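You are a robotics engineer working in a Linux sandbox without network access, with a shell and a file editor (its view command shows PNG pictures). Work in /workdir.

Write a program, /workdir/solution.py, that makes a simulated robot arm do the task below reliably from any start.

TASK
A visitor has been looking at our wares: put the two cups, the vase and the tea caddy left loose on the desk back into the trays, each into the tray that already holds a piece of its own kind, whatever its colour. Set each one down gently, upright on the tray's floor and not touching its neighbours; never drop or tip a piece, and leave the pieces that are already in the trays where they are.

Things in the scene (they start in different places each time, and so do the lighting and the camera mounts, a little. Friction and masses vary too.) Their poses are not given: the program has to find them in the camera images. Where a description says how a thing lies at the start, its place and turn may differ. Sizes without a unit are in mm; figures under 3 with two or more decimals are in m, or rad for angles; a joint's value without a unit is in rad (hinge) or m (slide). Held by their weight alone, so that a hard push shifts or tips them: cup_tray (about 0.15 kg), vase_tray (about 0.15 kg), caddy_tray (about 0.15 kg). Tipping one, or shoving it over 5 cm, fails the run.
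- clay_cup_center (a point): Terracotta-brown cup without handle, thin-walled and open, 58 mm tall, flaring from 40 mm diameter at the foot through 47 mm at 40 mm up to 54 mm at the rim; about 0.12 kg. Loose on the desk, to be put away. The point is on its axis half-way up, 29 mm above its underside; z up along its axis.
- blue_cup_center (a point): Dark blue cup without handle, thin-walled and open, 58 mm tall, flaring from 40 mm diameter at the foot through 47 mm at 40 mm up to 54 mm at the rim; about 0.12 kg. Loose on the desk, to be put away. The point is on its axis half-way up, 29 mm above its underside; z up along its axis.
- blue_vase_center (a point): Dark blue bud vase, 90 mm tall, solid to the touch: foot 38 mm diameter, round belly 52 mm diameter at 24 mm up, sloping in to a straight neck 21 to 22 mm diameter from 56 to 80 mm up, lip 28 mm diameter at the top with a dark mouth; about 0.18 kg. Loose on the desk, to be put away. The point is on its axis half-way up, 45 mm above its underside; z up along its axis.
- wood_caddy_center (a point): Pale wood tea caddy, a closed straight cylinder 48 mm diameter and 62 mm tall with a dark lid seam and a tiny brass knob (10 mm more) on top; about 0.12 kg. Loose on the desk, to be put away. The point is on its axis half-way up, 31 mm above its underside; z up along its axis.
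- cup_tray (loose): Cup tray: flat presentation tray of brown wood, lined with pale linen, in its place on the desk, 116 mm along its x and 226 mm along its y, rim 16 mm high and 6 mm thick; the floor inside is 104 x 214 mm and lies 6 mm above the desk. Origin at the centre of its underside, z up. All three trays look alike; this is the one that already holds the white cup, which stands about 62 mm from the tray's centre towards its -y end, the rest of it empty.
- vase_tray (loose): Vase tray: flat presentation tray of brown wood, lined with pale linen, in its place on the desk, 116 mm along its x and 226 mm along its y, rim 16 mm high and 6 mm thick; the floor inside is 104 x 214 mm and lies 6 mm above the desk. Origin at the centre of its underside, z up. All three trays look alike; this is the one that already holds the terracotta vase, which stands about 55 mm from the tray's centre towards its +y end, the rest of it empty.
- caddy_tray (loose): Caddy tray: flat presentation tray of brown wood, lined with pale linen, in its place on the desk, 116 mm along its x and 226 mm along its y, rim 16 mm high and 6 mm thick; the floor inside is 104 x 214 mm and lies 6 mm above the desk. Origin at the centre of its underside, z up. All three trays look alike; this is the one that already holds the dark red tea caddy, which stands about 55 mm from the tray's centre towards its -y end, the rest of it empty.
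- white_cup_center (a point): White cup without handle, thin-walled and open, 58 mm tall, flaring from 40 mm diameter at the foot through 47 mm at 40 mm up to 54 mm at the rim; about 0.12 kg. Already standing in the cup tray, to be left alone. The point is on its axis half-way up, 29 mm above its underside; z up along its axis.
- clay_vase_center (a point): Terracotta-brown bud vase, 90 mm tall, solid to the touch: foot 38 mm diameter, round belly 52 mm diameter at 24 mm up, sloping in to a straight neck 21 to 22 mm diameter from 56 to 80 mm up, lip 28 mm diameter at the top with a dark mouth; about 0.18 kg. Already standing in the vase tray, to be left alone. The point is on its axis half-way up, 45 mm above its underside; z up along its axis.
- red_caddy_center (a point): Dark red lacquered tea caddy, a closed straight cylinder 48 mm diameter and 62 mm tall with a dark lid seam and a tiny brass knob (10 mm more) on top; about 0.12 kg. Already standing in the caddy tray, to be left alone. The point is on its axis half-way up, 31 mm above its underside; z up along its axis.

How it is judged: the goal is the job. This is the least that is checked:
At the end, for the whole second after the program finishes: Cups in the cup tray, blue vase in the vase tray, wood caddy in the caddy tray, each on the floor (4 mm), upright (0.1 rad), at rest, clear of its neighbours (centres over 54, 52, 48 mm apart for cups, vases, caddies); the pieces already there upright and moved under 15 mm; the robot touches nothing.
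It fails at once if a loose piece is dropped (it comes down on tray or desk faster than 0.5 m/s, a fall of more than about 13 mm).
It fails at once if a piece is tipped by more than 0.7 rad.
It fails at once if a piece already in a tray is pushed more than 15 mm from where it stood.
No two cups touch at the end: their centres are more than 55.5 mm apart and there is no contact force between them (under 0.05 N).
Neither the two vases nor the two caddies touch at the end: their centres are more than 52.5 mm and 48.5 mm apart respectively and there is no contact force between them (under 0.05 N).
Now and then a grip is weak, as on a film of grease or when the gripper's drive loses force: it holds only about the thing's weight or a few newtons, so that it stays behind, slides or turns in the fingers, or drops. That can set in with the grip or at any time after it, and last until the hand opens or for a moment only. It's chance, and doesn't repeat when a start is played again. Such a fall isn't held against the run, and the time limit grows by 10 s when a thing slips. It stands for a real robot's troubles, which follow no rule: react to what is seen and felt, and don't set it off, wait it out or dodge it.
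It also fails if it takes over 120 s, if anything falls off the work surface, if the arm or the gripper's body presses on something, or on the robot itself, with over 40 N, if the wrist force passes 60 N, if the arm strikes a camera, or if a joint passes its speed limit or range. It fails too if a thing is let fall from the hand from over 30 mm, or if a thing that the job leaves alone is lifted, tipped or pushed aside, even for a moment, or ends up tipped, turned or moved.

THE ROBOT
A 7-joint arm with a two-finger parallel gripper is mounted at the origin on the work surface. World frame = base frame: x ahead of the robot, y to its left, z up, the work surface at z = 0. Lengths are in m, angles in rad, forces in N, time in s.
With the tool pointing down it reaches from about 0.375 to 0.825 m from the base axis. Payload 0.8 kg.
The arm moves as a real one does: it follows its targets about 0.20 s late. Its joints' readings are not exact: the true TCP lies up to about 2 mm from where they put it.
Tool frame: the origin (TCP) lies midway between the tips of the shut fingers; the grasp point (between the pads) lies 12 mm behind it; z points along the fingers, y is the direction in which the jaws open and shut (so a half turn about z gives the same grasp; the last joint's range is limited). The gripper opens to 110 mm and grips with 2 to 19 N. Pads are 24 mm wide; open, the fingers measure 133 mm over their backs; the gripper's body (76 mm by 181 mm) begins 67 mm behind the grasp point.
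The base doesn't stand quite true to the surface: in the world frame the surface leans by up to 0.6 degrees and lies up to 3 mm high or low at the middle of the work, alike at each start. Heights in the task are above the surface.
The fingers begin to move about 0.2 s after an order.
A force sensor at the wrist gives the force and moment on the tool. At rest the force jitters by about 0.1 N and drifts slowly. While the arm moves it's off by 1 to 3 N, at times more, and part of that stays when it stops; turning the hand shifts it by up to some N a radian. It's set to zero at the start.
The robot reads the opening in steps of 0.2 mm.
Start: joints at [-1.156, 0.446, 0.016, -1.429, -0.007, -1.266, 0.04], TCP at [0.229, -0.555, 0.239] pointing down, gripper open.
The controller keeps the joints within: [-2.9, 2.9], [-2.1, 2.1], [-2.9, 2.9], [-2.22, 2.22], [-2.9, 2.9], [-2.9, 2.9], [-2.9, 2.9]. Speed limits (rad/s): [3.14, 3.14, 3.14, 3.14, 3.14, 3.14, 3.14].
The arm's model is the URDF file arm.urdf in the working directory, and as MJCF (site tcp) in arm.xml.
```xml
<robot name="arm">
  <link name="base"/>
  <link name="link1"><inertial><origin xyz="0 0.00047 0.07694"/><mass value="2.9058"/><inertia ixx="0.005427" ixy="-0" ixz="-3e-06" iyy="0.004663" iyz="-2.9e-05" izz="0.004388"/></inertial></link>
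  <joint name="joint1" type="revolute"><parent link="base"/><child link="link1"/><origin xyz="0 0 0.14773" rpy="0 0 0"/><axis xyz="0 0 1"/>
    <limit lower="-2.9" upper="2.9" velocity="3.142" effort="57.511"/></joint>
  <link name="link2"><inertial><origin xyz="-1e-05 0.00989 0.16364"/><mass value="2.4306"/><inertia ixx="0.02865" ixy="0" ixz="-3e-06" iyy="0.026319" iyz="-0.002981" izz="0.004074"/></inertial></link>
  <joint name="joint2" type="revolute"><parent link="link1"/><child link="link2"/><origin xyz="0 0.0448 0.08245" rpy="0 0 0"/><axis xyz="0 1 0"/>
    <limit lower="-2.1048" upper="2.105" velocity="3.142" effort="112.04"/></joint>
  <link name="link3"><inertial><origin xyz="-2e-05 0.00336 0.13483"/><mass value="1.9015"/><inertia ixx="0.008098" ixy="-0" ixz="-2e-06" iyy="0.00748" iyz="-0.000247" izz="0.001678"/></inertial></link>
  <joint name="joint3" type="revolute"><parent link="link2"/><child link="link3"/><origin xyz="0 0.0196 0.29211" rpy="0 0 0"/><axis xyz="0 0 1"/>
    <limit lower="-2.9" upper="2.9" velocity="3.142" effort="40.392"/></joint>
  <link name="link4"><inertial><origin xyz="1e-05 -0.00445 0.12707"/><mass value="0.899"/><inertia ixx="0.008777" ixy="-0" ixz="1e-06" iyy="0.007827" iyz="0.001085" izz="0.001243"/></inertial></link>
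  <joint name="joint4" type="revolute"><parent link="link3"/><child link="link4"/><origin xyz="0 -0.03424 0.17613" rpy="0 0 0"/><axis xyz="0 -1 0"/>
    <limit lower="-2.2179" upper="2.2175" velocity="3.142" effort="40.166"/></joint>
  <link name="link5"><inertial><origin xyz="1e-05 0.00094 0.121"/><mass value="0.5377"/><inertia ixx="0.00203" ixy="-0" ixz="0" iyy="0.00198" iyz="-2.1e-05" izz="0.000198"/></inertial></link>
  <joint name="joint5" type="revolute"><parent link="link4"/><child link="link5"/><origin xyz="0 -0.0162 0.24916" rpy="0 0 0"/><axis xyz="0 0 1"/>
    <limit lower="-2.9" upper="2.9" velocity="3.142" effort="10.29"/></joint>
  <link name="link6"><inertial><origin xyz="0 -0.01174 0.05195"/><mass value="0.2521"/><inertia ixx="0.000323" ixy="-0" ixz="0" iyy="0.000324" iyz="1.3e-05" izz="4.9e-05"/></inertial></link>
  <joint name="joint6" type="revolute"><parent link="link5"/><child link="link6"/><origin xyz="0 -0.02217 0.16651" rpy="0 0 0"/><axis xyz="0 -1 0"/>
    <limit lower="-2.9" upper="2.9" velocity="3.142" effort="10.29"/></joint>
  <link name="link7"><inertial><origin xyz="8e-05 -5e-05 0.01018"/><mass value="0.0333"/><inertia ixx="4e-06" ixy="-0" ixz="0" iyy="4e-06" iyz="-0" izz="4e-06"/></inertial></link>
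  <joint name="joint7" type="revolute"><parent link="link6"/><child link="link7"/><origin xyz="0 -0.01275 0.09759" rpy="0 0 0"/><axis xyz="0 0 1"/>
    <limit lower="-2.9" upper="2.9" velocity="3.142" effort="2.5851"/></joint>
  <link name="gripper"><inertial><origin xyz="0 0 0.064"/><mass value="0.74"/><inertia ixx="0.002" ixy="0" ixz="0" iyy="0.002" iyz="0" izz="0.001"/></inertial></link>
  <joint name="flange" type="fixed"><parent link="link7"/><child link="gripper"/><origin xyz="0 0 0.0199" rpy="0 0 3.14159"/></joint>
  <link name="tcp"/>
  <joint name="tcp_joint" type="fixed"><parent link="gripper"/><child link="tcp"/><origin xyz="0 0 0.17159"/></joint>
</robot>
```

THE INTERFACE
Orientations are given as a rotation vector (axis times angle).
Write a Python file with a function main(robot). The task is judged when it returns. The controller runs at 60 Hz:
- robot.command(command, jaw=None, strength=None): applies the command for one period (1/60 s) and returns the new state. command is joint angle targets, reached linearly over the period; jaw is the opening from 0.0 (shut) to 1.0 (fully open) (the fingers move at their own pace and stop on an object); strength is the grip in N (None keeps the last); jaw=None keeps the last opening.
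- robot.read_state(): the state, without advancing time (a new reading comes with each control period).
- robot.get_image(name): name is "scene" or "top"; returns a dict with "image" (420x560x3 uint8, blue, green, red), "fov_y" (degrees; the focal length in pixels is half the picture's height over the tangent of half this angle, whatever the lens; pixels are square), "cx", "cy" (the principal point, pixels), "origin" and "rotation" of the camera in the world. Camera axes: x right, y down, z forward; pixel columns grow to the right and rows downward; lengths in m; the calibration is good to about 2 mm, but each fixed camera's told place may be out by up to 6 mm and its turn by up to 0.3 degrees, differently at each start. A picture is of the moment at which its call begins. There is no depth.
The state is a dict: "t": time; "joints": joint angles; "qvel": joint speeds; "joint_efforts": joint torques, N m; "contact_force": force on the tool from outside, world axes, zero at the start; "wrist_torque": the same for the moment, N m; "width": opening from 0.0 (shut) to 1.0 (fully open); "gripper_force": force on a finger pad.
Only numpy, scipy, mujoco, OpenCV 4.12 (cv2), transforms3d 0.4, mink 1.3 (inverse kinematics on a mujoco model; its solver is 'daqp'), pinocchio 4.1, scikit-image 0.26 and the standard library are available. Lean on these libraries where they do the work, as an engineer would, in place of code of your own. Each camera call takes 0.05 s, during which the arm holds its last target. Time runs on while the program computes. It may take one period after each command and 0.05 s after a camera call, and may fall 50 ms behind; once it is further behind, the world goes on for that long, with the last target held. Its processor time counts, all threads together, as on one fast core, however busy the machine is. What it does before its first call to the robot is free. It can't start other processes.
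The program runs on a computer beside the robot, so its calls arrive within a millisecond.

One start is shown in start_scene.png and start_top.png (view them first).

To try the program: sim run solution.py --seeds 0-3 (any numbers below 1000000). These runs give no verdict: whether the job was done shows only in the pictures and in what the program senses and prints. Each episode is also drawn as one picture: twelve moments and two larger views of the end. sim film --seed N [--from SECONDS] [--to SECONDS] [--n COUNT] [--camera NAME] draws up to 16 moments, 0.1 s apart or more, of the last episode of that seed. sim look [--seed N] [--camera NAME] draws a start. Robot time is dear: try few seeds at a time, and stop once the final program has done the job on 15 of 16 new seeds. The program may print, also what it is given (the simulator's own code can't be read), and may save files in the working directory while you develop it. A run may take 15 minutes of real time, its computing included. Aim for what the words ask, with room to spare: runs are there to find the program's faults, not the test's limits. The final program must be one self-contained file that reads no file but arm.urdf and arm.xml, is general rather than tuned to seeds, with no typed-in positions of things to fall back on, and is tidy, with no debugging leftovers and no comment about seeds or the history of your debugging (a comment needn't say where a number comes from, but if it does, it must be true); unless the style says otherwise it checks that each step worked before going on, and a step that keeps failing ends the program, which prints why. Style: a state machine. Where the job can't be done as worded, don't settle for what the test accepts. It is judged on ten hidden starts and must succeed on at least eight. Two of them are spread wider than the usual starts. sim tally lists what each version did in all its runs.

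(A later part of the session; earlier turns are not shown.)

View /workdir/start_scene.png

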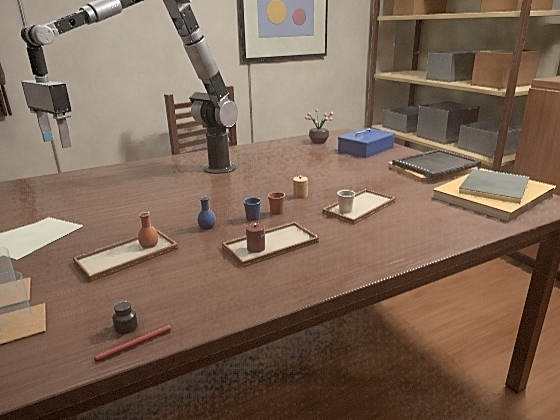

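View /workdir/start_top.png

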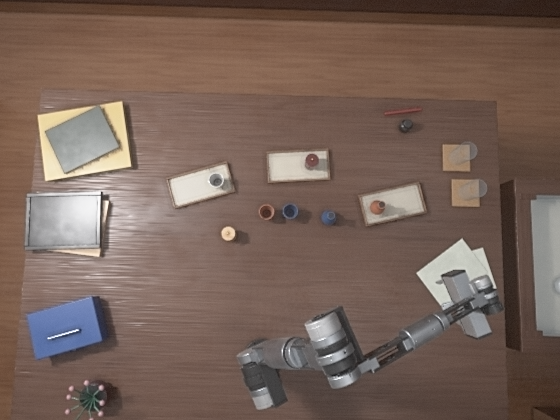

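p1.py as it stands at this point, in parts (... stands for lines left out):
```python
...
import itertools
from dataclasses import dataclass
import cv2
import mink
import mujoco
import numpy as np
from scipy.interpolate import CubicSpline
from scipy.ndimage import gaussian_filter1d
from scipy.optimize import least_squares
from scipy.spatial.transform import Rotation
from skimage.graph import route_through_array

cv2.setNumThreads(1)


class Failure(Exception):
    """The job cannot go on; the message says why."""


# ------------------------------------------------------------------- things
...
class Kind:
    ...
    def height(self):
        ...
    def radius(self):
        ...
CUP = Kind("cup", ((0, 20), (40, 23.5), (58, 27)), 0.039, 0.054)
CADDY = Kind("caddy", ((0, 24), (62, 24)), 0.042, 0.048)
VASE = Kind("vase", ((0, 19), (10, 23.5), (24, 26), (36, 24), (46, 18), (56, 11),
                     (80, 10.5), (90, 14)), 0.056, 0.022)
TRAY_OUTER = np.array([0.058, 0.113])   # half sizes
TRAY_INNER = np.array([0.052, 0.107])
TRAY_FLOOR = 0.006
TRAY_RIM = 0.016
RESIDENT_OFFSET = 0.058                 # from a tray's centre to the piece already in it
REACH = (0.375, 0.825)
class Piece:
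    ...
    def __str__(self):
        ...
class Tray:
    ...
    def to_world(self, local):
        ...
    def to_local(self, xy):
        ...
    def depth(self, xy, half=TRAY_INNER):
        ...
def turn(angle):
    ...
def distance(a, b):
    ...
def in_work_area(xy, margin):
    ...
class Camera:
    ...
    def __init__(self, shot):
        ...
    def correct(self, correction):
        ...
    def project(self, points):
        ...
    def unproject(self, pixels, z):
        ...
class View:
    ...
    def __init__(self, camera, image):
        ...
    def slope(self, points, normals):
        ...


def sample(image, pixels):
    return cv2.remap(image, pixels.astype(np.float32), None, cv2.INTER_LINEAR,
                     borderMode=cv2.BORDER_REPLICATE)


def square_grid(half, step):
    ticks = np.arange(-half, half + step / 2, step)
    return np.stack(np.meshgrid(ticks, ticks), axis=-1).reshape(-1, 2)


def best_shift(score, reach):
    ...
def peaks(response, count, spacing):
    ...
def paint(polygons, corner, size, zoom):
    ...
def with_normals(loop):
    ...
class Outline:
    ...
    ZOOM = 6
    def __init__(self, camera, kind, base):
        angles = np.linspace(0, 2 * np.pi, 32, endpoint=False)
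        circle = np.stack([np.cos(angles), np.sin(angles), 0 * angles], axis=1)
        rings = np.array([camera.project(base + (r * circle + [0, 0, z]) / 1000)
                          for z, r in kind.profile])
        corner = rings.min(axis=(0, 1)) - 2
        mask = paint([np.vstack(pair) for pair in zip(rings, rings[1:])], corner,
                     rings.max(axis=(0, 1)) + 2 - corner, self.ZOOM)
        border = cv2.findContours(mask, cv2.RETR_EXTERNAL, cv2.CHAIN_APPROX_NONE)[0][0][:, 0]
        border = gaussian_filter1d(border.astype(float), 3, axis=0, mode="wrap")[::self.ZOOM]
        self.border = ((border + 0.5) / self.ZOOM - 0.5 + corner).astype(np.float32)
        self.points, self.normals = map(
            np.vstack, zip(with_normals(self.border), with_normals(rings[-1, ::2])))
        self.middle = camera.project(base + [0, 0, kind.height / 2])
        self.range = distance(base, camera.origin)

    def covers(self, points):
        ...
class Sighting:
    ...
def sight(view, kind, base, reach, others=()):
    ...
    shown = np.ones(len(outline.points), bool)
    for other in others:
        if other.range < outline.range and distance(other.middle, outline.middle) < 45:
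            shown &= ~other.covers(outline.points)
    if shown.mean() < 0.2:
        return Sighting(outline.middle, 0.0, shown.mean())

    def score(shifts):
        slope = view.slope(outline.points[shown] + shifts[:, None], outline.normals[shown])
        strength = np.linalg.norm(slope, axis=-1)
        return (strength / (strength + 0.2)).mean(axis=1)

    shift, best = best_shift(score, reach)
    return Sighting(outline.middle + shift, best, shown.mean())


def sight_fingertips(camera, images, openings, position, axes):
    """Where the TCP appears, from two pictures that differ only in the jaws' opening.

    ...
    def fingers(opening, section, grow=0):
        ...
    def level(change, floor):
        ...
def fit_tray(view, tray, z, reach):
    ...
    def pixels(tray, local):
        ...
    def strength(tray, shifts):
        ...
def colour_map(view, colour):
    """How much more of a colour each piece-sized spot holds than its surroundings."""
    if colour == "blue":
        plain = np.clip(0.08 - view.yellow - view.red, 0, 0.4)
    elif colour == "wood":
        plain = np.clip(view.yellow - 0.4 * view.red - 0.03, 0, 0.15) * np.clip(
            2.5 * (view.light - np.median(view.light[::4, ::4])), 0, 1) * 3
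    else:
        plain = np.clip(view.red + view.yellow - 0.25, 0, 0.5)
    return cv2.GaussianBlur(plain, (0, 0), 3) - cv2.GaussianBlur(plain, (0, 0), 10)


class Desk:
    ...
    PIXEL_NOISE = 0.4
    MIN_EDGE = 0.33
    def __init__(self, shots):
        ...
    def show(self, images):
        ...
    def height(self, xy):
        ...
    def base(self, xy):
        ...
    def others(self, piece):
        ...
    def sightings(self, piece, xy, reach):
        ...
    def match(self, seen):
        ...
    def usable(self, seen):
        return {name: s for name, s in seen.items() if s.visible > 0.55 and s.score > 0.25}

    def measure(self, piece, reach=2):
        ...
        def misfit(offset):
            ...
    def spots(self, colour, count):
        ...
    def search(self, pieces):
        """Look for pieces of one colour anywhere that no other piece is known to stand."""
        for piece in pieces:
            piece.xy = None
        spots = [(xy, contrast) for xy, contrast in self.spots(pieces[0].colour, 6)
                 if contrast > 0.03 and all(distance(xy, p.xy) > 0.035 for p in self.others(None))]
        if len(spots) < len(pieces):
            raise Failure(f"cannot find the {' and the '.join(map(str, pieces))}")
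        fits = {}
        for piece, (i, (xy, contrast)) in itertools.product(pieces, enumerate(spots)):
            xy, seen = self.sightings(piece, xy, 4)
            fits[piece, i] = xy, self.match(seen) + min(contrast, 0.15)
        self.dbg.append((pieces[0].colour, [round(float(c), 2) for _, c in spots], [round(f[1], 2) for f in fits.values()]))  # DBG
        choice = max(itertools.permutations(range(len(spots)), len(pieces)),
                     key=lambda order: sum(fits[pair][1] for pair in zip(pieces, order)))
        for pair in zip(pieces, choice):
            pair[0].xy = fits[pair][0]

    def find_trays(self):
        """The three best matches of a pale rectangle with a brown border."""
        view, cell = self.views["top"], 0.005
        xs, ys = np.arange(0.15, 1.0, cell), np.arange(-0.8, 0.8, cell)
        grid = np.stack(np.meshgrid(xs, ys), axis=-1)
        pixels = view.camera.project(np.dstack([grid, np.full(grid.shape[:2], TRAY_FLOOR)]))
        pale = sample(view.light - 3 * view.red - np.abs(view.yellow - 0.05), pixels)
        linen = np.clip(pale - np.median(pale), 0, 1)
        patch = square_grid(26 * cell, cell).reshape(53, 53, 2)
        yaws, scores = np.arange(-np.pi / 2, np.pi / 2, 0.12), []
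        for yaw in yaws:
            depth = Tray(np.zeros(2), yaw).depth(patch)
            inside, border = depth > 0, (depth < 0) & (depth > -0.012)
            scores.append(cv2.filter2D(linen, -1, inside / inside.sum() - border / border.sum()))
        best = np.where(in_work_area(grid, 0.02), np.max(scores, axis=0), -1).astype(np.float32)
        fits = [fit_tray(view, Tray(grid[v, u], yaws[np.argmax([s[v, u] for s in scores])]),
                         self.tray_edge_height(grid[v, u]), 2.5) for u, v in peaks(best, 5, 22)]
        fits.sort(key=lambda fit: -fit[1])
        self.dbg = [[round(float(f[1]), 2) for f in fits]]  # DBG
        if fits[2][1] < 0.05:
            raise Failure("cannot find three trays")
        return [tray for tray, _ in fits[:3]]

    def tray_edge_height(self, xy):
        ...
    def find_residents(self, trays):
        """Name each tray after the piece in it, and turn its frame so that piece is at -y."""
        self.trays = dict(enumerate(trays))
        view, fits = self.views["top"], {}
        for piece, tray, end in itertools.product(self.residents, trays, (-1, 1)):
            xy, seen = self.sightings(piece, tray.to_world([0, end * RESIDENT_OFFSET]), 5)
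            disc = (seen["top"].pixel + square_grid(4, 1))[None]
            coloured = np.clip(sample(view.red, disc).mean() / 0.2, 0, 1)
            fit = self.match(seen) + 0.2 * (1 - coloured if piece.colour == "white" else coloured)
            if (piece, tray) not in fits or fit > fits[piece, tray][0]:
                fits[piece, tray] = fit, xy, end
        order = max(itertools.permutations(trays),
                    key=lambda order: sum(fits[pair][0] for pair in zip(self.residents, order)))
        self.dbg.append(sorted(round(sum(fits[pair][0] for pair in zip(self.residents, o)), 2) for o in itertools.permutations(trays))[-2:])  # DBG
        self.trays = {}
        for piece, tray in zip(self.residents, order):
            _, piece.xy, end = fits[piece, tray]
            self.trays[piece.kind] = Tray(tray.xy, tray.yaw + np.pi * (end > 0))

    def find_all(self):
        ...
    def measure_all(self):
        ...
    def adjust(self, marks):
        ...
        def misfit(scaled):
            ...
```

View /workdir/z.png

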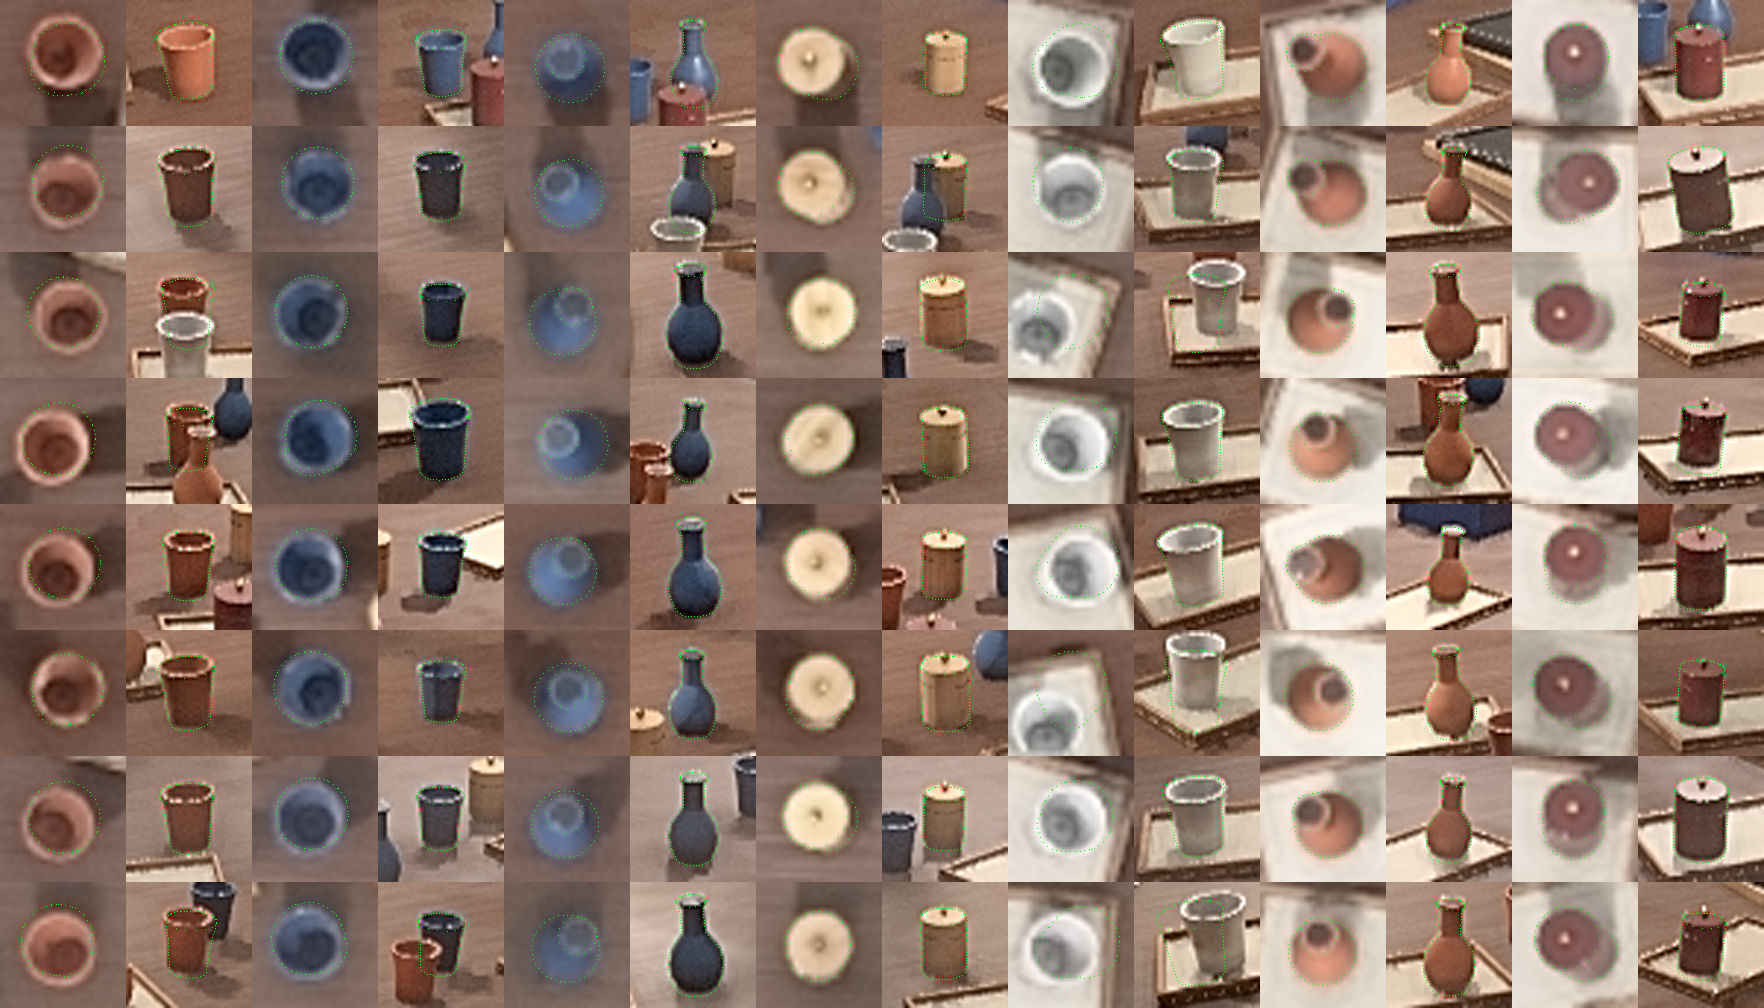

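```bash
cd /workdir; python - <<'E'
s=open('p1.py').read()
s=s.replace('''        self.middle = camera.project(base + [0, 0, kind.height / 2])
''','''        self.top = with_normals(rings[-1])
        self.middle = camera.project(base + [0, 0, kind.height / 2])
''')
s=s.replace('''    def score(shifts):
        slope = view.slope(outline.points[shown] + shifts[:, None], outline.normals[shown])
        strength = np.linalg.norm(slope, axis=-1)
        return (strength / (strength + 0.2)).mean(axis=1)

    shift, best = best_shift(score, reach)
''','''    def edges(shifts):
        slope = view.slope(outline.points[shown] + shifts[:, None], outline.normals[shown])
        return saturate(np.linalg.norm(slope, axis=-1), 0.2).mean(axis=1)

    def bright_rim(shifts):
        points, normals = outline.top
        points = points + shifts[:, None]
        inside = view.slope(points - 1.5 * normals, normals)[..., 0]
        outside = view.slope(points + 0.7 * normals, normals)[..., 0]
        return (0.6 * saturate(inside, 0.07) - 0.4 * saturate(outside, 0.07)).mean(axis=1)

    from_above = view.camera.axes[2, 2] < -0.9
    shift, best = best_shift(bright_rim if kind is CUP and from_above else edges, reach)
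''')
s=s.replace('''def square_grid(''','''def saturate(value, half):
    return value / (np.abs(value) + half)


def square_grid(''')
s=s.replace('''    return cv2.GaussianBlur(plain, (0, 0), 3) - cv2.GaussianBlur(plain, (0, 0), 10)''','''    plain = cv2.GaussianBlur(plain, (0, 0), 2.5)
    return cv2.morphologyEx(plain, cv2.MORPH_TOPHAT, np.ones((19, 19), np.uint8))''')
s=s.replace("[round(f[1], 2) for f","[round(float(f[1]), 2) for f").replace("sorted(round(sum(fits[pair][0] for pair in zip(self.residents, o)), 2)","sorted(round(float(sum(fits[pair][0] for pair in zip(self.residents, o))), 2)")
open('p1.py','w').write(s)
E
OMP_NUM_THREADS=1 python t1.py
```

View /workdir/z.png

```text
cal/2722515.pkl  top [ 0.64 -1.26] 0.86 scene [ 0.63 -1.72] 0.67 top [ 0.68 -0.52] 0.79 scene [ 1.35 -2.77] 0.75
   [[0.2, 0.19, 0.19, 0.01, 0.0], [2.03, 2.19], ('wood', [0.35, 0.35, 0.33, 0.23, 0.17, 0.14], [0.5, 0.54, 0.7, 0.47, 0.48, 0.5]), ('clay', [0.32, 0.18, 0.16, 0.12, 0.12], [0.52, 0.32, 0.4, 0.38, 0.22]), ('blue', [0.38, 0.34, 0.07, 0.06, 0.06, 0.06], [0.67, 0.35, 0.25, 0.26, 0.26, 0.27, 0.63, 0.71, 0.26, 0.25, 0.27, 0.28])]
   plane [-0.97 -3.62 -7.87] marks [-0.1   0.36  0.34 -0.28  0.13 -0.15 -0.31  0.62] rms 0.28 1.09 t 0.77 0.08
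    0.29 0.46 v1.0 | 0.42 0.62 v1.0 | 0.56 0.57 v0.8 | 0.58 0.52 v1.0 | 0.38 0.50 v1.0 | 0.58 0.51 v1.0 | 0.58 0.64 v1.0
    [  4.55 -65.06] [ -8.94 -60.11] [ -4.52 -49.47] [ 0.51 -0.26] [ 0.43 -0.04] [0.43 0.04] [0.4  0.28]
cal/2765141.pkl  top [0.13 1.48] 0.88 scene [-1.11 -2.22] 0.81 top [0.68 0.74] 0.85 scene [-1.4  -2.52] 0.67
   [[0.2, 0.18, 0.16, 0.0, 0.0], [1.87, 2.12], ('wood', [0.35, 0.33, 0.31, 0.26, 0.2, 0.2], [0.65, 0.48, 0.53, 0.52, 0.51, 0.45]), ('clay', [0.35, 0.13, 0.11, 0.1], [0.6, 0.4, 0.24, 0.28]), ('blue', [0.39, 0.37, 0.06, 0.06, 0.06], [0.57, 0.42, 0.26, 0.18, 0.23, 0.58, 0.71, 0.23, 0.22, 0.21])]
   plane [-2.39  2.71 -8.69] marks [ 0.1  -0.26  0.02  0.04 -0.08  0.4   0.22  0.4 ] rms 0.15 0.52 t 0.76 0.1
    0.22 0.67 v1.0 | 0.21 0.63 v1.0 | 0.55 0.58 v0.8 | 0.57 0.51 v0.5 | 0.20 0.54 v1.0 | 0.59 0.65 v1.0 | 0.56 0.54 v1.0
    [ -6.76 -52.49] [ -3.05 -52.09] [  3.76 -53.23] [ 0.56 -0.21] [ 0.47 -0.08] [0.48 0.15] [0.43 0.22]
cal/2824207.pkl  top [0.39 1.49] 0.84 scene [-2.36 -0.47] 0.82 top [0.17 2.24] 0.92 scene [-2.4  -0.78] 0.72
   [[0.19, 0.16, 0.16, 0.0, 0.0], [2.01, 2.25], ('wood', [0.4, 0.31, 0.3, 0.28, 0.25, 0.22], [0.73, 0.53, 0.49, 0.52, 0.5, 0.52]), ('clay', [0.34, 0.13, 0.11, 0.11], [0.53, 0.42, 0.29, 0.43]), ('blue', [0.39, 0.36, 0.06, 0.06, 0.06], [0.61, 0.4, 0.18, 0.27, 0.23, 0.6, 0.72, 0.24, 0.23, 0.22])]
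   plane [-1.04  2.75 -8.29] marks [ 0.03  0.32  0.35 -0.03  0.36 -0.28  0.17  0.23] rms 0.64 2.41 t 0.74 0.08
    0.27 0.66 v0.6 | 0.26 0.67 v1.0 | 0.51 0.62 v1.0 | 0.61 0.55 v1.0 | 0.27 0.57 v1.0 | 0.59 0.64 v1.0 | 0.60 0.66 v1.0
    [ -6.8  -62.43] [  3.47 -58.83] [ -9.61 -49.88] [ 0.49 -0.04] [0.41 0.17] [ 0.57 -0.24] [ 0.4  -0.13]
cal/2854095.pkl  top [-0.13 -0.02] 0.73 scene [-0.85 -0.96] 0.48 top [ 0.18 -0.77] 0.81 scene [-1.15 -0.02] 0.72
   [[0.16, 0.14, 0.14, 0.0, 0.0], [2.02, 2.27], ('wood', [0.37, 0.28, 0.27, 0.17, 0.17, 0.16], [0.74, 0.49, 0.52, 0.44, 0.46, 0.5]), ('clay', [0.41, 0.18, 0.14, 0.13], [0.58, 0.42, 0.37, 0.39]), ('blue', [0.39, 0.36, 0.05, 0.04, 0.04], [0.64, 0.4, 0.19, 0.24, 0.24, 0.7, 0.72, 0.23, 0.24, 0.26])]
   plane [ -1.71  -2.91 -11.37] marks [-0.06 -0.22 -0.06  0.34 -0.01  0.42  0.14 -0.11] rms 0.44 1.5 t 0.72 0.1
    0.29 0.72 v0.7 | 0.31 0.67 v1.0 | 0.53 0.62 v0.9 | 0.65 0.54 v1.0 | 0.32 0.51 v1.0 | 0.56 0.70 v1.0 | 0.57 0.68 v1.0
    [ 11.23 -50.88] [  6.17 -63.01] [ -7.86 -43.86] [0.45 0.15] [ 0.61 -0.25] [0.4  0.24] [ 0.39 -0.15]
cal/2858241.pkl  top [-0.62 -2.51] 0.92 scene [ 0.89 -0.46] 0.51 top [-0.58 -3.02] 0.82 scene [-0.4  -0.77] 0.68
   [[0.22, 0.18, 0.15, 0.0, 0.0], [2.02, 2.25], ('wood', [0.32, 0.31, 0.3, 0.18, 0.15, 0.14], [0.75, 0.48, 0.52, 0.5, 0.5, 0.46]), ('clay', [0.29, 0.14, 0.12, 0.12], [0.64, 0.42, 0.34, 0.42]), ('blue', [0.38, 0.37, 0.06, 0.05, 0.05], [0.69, 0.36, 0.32, 0.26, 0.29, 0.64, 0.75, 0.27, 0.26, 0.28])]
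   plane [ 2.13  0.96 -2.82] marks [-0.18 -0.15 -0.5  -0.22  0.08  0.2   0.29  0.05] rms 0.28 0.58 t 0.93 0.12
    0.30 0.69 v1.0 | 0.37 0.70 v1.0 | 0.57 0.63 v1.0 | 0.63 0.58 v1.0 | 0.34 0.49 v1.0 | 0.58 0.73 v1.0 | 0.55 0.63 v1.0
    [  9.62 -63.36] [  2.07 -63.13] [  3.11 -40.35] [ 0.51 -0.01] [0.49 0.17] [ 0.52 -0.2 ] [0.46 0.1 ]
cal/3074098.pkl  top [ 1.39 -0.51] 0.85 scene [0.88 2.04] 0.77 top [ 0.93 -0.76] 0.77 scene [0.6  1.48] 0.61
   [[0.19, 0.18, 0.11, 0.0, 0.0], [1.94, 2.18], ('wood', [0.33, 0.31, 0.3, 0.22, 0.18, 0.15], [0.71, 0.49, 0.47, 0.5, 0.45, 0.5]), ('clay', [0.25, 0.1, 0.09], [0.57, 0.28, 0.34]), ('blue', [0.39, 0.36, 0.06, 0.05, 0.05], [0.55, 0.37, 0.28, 0.22, 0.23, 0.6, 0.71, 0.22, 0.22, 0.23])]
   plane [-1.15  5.11 -0.43] marks [-0.29  0.07  0.07 -0.09  0.34  0.1  -0.02  0.12] rms 0.38 1.14 t 0.89 0.13
    0.24 0.60 v1.0 | 0.24 0.58 v1.0 | 0.55 0.57 v1.0 | 0.66 0.47 v1.0 | 0.30 0.56 v1.0 | 0.55 0.60 v1.0 | 0.59 0.57 v1.0
    [-11.85 -66.12] [  3.02 -54.45] [ -4.26 -53.56] [ 0.54 -0.21] [0.43 0.15] [ 0.45 -0.01] [ 0.53 -0.1 ]
cal/3122658.pkl  top [0.14 0.23] 0.81 scene [ 1.88 -0.47] 0.52 top [ 0.17 -0.76] 0.68 scene [ 1.36 -0.52] 0.67
   [[0.15, 0.15, 0.12, 0.0, 0.0], [1.86, 2.12], ('wood', [0.34, 0.3, 0.29, 0.26, 0.19, 0.18], [0.7, 0.47, 0.52, 0.5, 0.48, 0.46]), ('clay', [0.31, 0.12, 0.11, 0.1], [0.58, 0.26, 0.36, 0.38]), ('blue', [0.34, 0.31, 0.05, 0.04, 0.04], [0.35, 0.58, 0.19, 0.18, 0.26, 0.68, 0.53, 0.24, 0.22, 0.21])]
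   plane [-1.73  4.9  -7.77] marks [-0.16 -0.33 -0.15  0.08  0.03  0.35 -0.07  0.19] rms 0.43 1.95 t 0.95 0.13
    0.23 0.62 v1.0 | 0.27 0.60 v1.0 | 0.51 0.55 v1.0 | 0.58 0.57 v1.0 | 0.28 0.48 v1.0 | 0.58 0.60 v1.0 | 0.55 0.57 v1.0
    [ -2.73 -63.57] [ -0.25 -51.92] [  1.26 -54.19] [ 0.46 -0.17] [0.43 0.09] [ 0.51 -0.02] [0.39 0.18]
cal/3125765.pkl  top [ 1.14 -0.26] 0.88 scene [-0.62  0.04] 0.78 top [0.69 0.23] 0.83 scene [-0.9  -0.27] 0.70
   [[0.16, 0.15, 0.13, 0.0, 0.0], [1.88, 2.11], ('wood', [0.32, 0.31, 0.28, 0.22, 0.18, 0.18], [0.55, 0.47, 0.71, 0.52, 0.48, 0.45]), ('clay', [0.34, 0.11, 0.1, 0.08], [0.57, 0.39, 0.45, 0.32]), ('blue', [0.35, 0.33, 0.06, 0.04, 0.04], [0.57, 0.37, 0.18, 0.15, 0.27, 0.58, 0.68, 0.4, 0.22, 0.2])]
   plane [-3.22 -8.33 -8.37] marks [-0.1   0.35  0.24  0.01  0.47 -0.02  0.25  0.28] rms 0.52 1.39 t 0.89 0.13
    0.22 0.64 v1.0 | 0.30 0.63 v0.8 | 0.47 0.59 v1.0 | 0.60 0.52 v1.0 | 0.30 0.46 v1.0 | 0.50 0.60 v1.0 | 0.57 0.64 v1.0
    [ -2.05 -62.04] [ -0.49 -56.29] [-11.41 -52.04] [0.54 0.17] [0.48 0.24] [ 0.54 -0.25] [ 0.45 -0.05]
```

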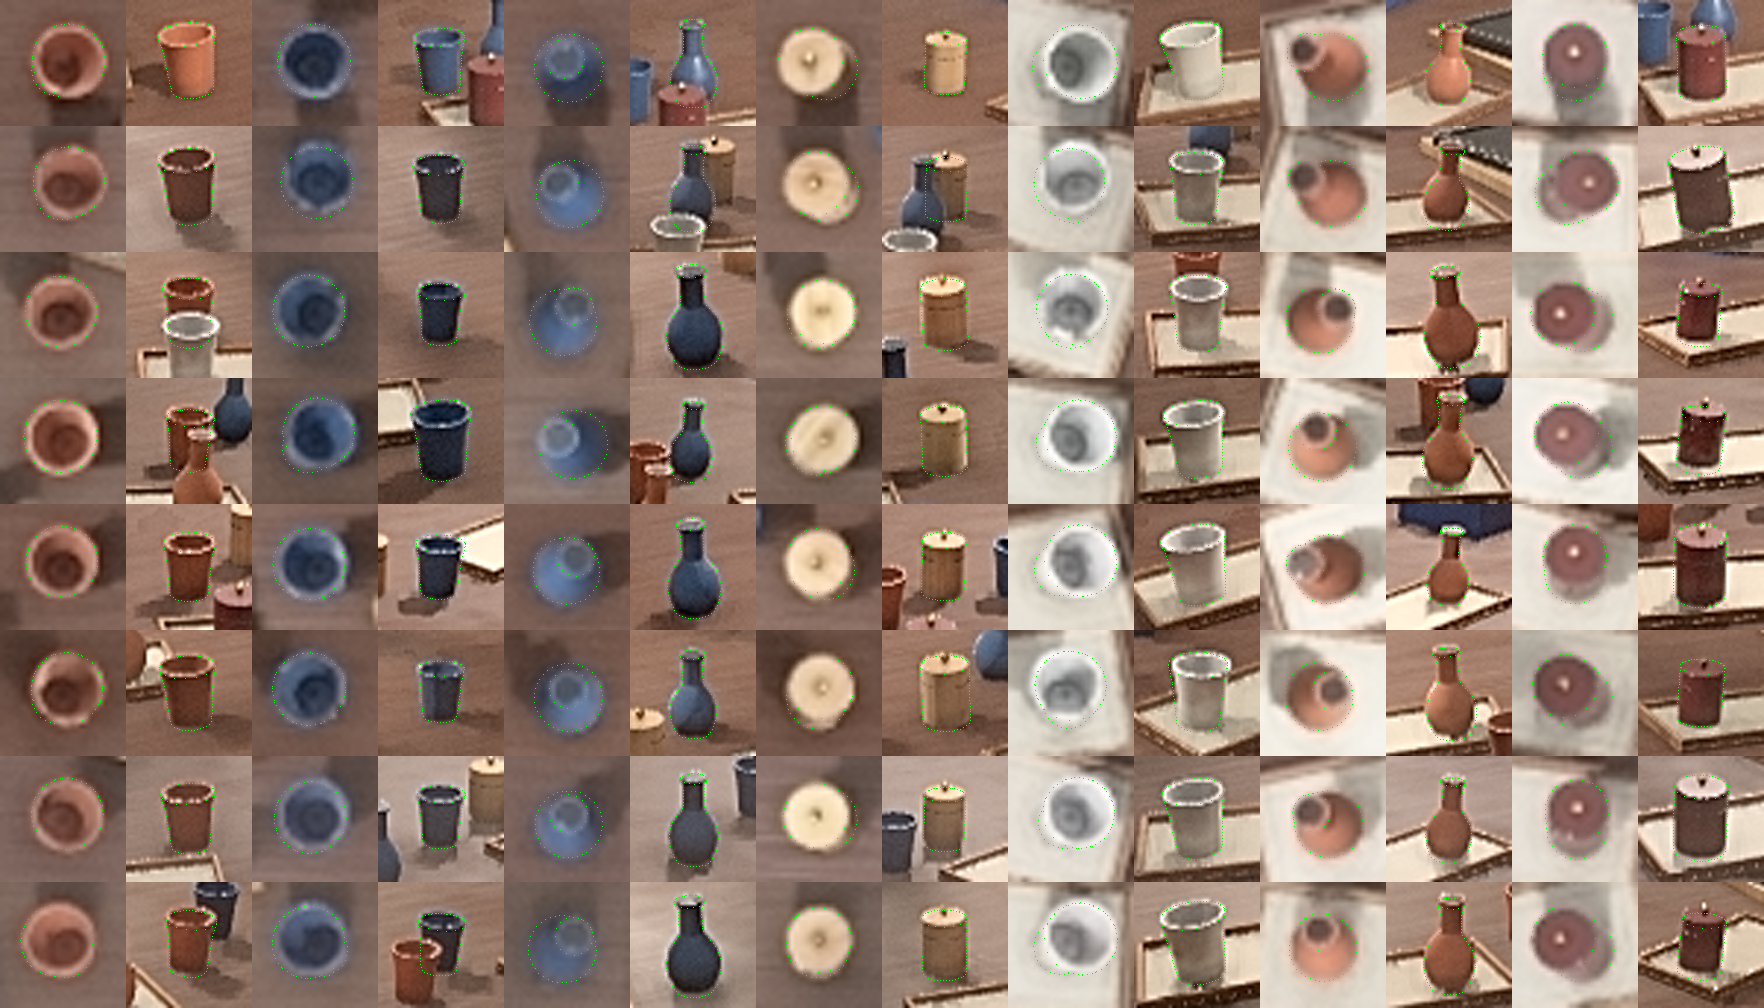

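```bash
cd /workdir; python - <<'E'
s=open('p1.py').read()
s=s.replace("points - 1.5 * normals","points - PP[0] * normals").replace("points + 0.7 * normals","points + PP[1] * normals")
s=s.replace("        return (0.6 * saturate(inside, 0.07) - 0.4 * saturate(outside, 0.07)).mean(axis=1)","""        tint = view.slope(outline.points + shifts[:, None], outline.normals)[..., 1:]
        return (PP[3] * (saturate(inside, 0.07) - saturate(outside, 0.07)).mean(axis=1)
                + PP[2] * saturate(np.linalg.norm(tint, axis=-1), 0.2).mean(axis=1))""")
s=s.replace("cv2.setNumThreads(1)","cv2.setNumThreads(1)\nPP=[1.5,.7,0,.5]").replace("s.score > 0.25","s.score > 0.15")
open('p1.py','w').write(s)
E
cat > t2.py <<'E'
import pickle,glob,time,sys,p1
from p1 import *
np.set_printoptions(suppress=True,linewidth=220,precision=2)
D=[]
for f in sorted(glob.glob('cal/*')):
    o=pickle.load(open(f,'rb'))
    d=Desk({n:o[0][n] for n in('top','scene')}); marks=[]
    for k in(2,4):
        for n in d.cameras:
            px,sc=sight_fingertips(d.cameras[n],[o[k+i][n]['image'] for i in(0,1)],[o[k+i]['s']['width']*.11 for i in (0,1)],*o[k+1]['fk'])
            marks.append((n,o[k+1]['fk'][0],px))
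    d.adjust(marks); d.show({n:(o[0][n]['image']*.5+o[1][n]['image']*.5) for n in d.cameras}); d.find_all(); D.append((d,marks))
for P in [(1.5,.7,0,.5),(2,.3,0,.5),(1.5,.3,0,.5),(2,.7,0,.5),(1.5,.3,.6,.4),(2,.3,.6,.4),(1.7,.5,1,.3),(1.7,.5,.6,.4)]:
    p1.PP[:]=P; R=[];S=[];pl=[]
    for d,m in D:
        d.adjust(m); r=[];s=[]
        for p in d.pieces:
            xy,seen=d.sightings(p,p.xy,2); r.append(seen['scene'].pixel-d.cameras['scene'].project(d.base(xy)+[0,0,p.kind.height/2])); s.append(seen['top'].score)
        R.append(r);S.append(s);pl.append(d.plane*1000)
    R=np.array(R); print(P,'rms',np.sqrt((R**2).mean((0,2))),'minscore',np.min(S,0)[[0,1,4]],'plane',np.mean(pl,0),np.std(pl,0))
print(R.reshape(8,-1))
E
OMP_NUM_THREADS=1 python t2.py
```

```text
(1.5, 0.7, 0, 0.5) rms [0.48 0.44 0.78 1.01 0.63 1.06 0.99] minscore [0.19 0.21 0.22] plane [-1.08  0.6  -6.97] [1.3  4.19 3.08]
(2, 0.3, 0, 0.5) rms [1.56 1.43 0.72 0.84 0.97 1.03 0.9 ] minscore [0.12 0.12 0.19] plane [-1.63  3.21 -8.56] [1.66 8.99 4.54]
(1.5, 0.3, 0, 0.5) rms [1.35 1.17 0.72 0.84 0.85 1.04 0.9 ] minscore [0.13 0.12 0.19] plane [-1.58  3.23 -7.98] [1.56 8.3  4.34]
(2, 0.7, 0, 0.5) rms [1.66 0.94 0.75 0.83 0.9  1.01 0.98] minscore [0.14 0.15 0.23] plane [-1.56  2.84 -7.01] [1.58 8.43 4.05]
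(1.5, 0.3, 0.6, 0.4) rms [1.57 0.65 0.65 0.79 0.87 0.99 0.95] minscore [0.28 0.41 0.24] plane [-1.39  2.04 -8.16] [1.41 7.63 4.12]
(2, 0.3, 0.6, 0.4) rms [1.61 1.09 0.63 0.77 1.09 1.09 1.  ] minscore [0.28 0.39 0.25] plane [-1.35  2.43 -9.6 ] [1.47 7.88 3.87]
(1.7, 0.5, 1, 0.3) rms [1.55 0.48 0.72 0.92 0.85 1.04 0.98] minscore [0.39 0.56 0.25] plane [-1.03  0.24 -8.7 ] [1.41 5.18 3.19]
(1.7, 0.5, 0.6, 0.4) rms [1.67 0.56 0.67 0.8  0.92 1.01 1.18] minscore [0.29 0.42 0.24] plane [-1.4   1.84 -8.27] [1.41 7.35 4.24]
[[-2.3  0.8 -0.3 -0.2  0.   0.  -0.3  0.   1.6 -0.5  0.7  0.1  0.2  0. ]
 [ 2.7  0.4 -0.2 -1.  -0.7  0.9 -0.8 -1.   1.7 -0.7  0.2  0.3 -0.4  2.6]
 [ 2.6  0.8 -0.7 -0.5 -0.4 -0.8  0.3 -1.1  0.8 -0.4 -0.2  2.5 -0.2  2.9]
 [-0.8  0.7  0.1  0.5 -0.4 -0.3  0.3 -0.3  0.1 -0.2  0.7 -1.7 -0.1  1.9]
 [-2.1  1.6 -0.5  0.7  0.5 -0.4 -0.5  0.1  0.  -0.1  0.7 -0.8  0.8 -0.6]
 [ 3.4 -0.3 -0.9  0.1 -0.7 -0.6 -0.5 -0.5  1.7 -0.4 -0.4  1.1  0.   0.6]
 [-1.8  0.8 -0.6 -0.8 -0.2  1.5 -0.5  2.3  0.7 -0.9  0.4 -0.4  0.5 -0.3]
 [ 0.   0.1  0.1 -0.6 -0.1 -1.1 -0.2 -0.9  1.3  0.6  0.7  1.6 -0.2  1.3]]
```

```bash
cd /workdir; sed -i 's/^for P in .*/for P in [(1,1,0,.5),(1.5,1.2,0,.5),(1,.7,0,.5),(1,1.4,0,.5),(.7,1,.5,.5),(1.2,1,1,.4),(1.2,1,.5,.5)]:/' t2.py; OMP_NUM_THREADS=1 python t2.py
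```

```text
(1, 1, 0, 0.5) rms [0.5  0.36 0.75 1.01 0.59 1.04 1.23] minscore [0.38 0.31 0.32] plane [-0.99  0.82 -6.48] [1.28 4.24 3.03]
(1.5, 1.2, 0, 0.5) rms [0.54 0.47 0.71 0.85 0.61 1.04 1.02] minscore [0.37 0.33 0.32] plane [-1.17  2.07 -6.39] [1.35 6.05 3.37]
(1, 0.7, 0, 0.5) rms [0.51 0.47 0.69 0.83 0.56 1.06 1.04] minscore [0.29 0.25 0.25] plane [-0.99  1.79 -7.01] [1.29 5.62 3.14]
(1, 1.4, 0, 0.5) rms [0.5  0.4  0.7  0.87 0.59 1.02 1.03] minscore [0.5  0.39 0.36] plane [-1.06  1.87 -6.87] [1.26 5.96 3.22]
(0.7, 1, 0.5, 0.5) rms [0.51 0.38 0.7  0.87 0.59 1.05 1.2 ] minscore [0.5  0.59 0.38] plane [-1.04  1.9  -6.97] [1.28 5.8  3.17]
(1.2, 1, 1, 0.4) rms [0.52 0.43 0.72 0.83 0.52 1.07 1.04] minscore [0.46 0.79 0.41] plane [-1.1   1.69 -6.64] [1.27 5.7  3.47]
(1.2, 1, 0.5, 0.5) rms [0.53 0.39 0.7  0.86 0.54 1.04 1.21] minscore [0.45 0.57 0.4 ] plane [-1.08  1.82 -7.22] [1.28 5.95 3.13]
[[ 0.5  1.2 -0.3 -0.1 -0.1 -0.2 -0.3 -0.1 -0.4 -0.4  0.6 -0.1  0.  -0.2]
 [ 0.3  0.1  0.7 -0.6 -0.5  1.  -0.7  1.2  0.2 -1.1  0.3  0.4 -0.1  2.7]
 [ 0.7  0.3 -0.2 -0.5 -0.2 -0.6  0.5 -1.   0.5 -0.5  0.   2.6 -0.1  2.9]
 [ 0.7  0.2 -0.1  0.5 -0.6  0.1  0.4 -0.3 -0.8 -0.1  0.7 -1.5 -0.2  1.6]
 [-0.4  0.7 -0.4  0.5  0.5 -0.4 -0.7  0.  -0.8  0.   0.5 -0.7  0.6 -0.6]
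 [ 0.4 -0.3  0.1  0.1 -0.5 -0.5 -0.3 -0.3  0.7 -0.2  0.   1.4  0.   0.4]
 [-0.1 -0.2 -0.1 -0.6 -0.2  1.8 -0.6  2.6 -0.4 -0.2  0.2 -0.2  0.6 -0.4]
 [ 0.6 -0.5  0.  -0.3  0.3 -1.2 -0.1 -0.7 -0.2  0.7  0.6  2.  -0.3  1.9]]
```

```bash
cd /workdir; sed -i 's/^PP=.*/PP=[1,1.3,.4,.45]/' p1.py; sed -i 's/^for P in .*/for P in [p1.PP[:]]:/' t2.py; cat >> t2.py <<'E'
rows=[]
for k in (1,2,6,7):
  d=D[k][0]; o=pickle.load(open(sorted(glob.glob('cal/*'))[k],'rb')); row=[]
  for p in (d.pieces[3],d.pieces[5],d.pieces[6]):
    xy,seen=d.sightings(p,p.xy,2)
    for n,h in(('top',13),('scene',21)):
        ol=Outline(d.cameras[n],p.kind,d.base(xy)); c=np.round(ol.middle); S=300/(2*h+1)
        im=cv2.resize(cv2.getRectSubPix(o[0][n]['image'],(2*h+1,)*2,tuple(map(float,c))),(300,300),interpolation=cv2.INTER_CUBIC)
        for q in ol.points:
            cv2.circle(im,tuple(((q-c+h+.5)*S).astype(int)),1,(0,255,0),-1)
            if n=='scene':cv2.circle(im,tuple(((q+seen[n].pixel-ol.middle-c+h+.5)*S).astype(int)),1,(255,0,255),-1)
        row.append(im)
  rows.append(np.hstack(row))
cv2.imwrite('z.png',np.vstack(rows))
E
OMP_NUM_THREADS=1 python t2.py
```

View /workdir/z.png

```text
[1, 1.3, 0.4, 0.45] rms [0.54 0.38 0.75 1.   0.54 1.06 1.21] minscore [0.5  0.55 0.38] plane [-0.99  0.94 -6.6 ] [1.28 4.55 3.15]
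[[ 0.3  1.2 -0.2 -0.1 -0.1 -0.1 -0.3  0.  -0.3 -0.5  0.6  0.1  0.1 -0.1]
 [ 0.4  0.3  0.8 -0.6 -0.5  1.  -0.7  1.2  0.2 -1.2  0.4  0.4 -0.1  2.6]
 [ 0.6  0.4 -0.2 -0.3 -0.3 -0.5  0.4 -0.8  0.5 -0.6  0.1  2.8 -0.2  3. ]
 [ 0.7  0.1 -0.3  0.6 -0.6  0.   0.4 -0.3 -0.9 -0.1  0.7 -1.5 -0.3  1.6]
 [-0.3  0.8 -0.2  0.5  0.4 -0.5 -0.6  0.2 -0.7 -0.1  0.5 -0.6  0.6 -0.6]
 [ 0.7 -0.2  0.4  0.1 -0.6 -0.5 -0.3 -0.3  0.5 -0.2  0.   1.4  0.   0.5]
 [-0.3  0.3 -0.1 -0.1 -0.2  2.1 -0.6  3.4 -0.3 -0.3  0.2  0.5  0.5 -0.6]
 [ 0.5 -0.5  0.1 -0.4  0.3 -1.2 -0.1 -0.6  0.   0.7  0.6  1.9 -0.2  1.8]]
```

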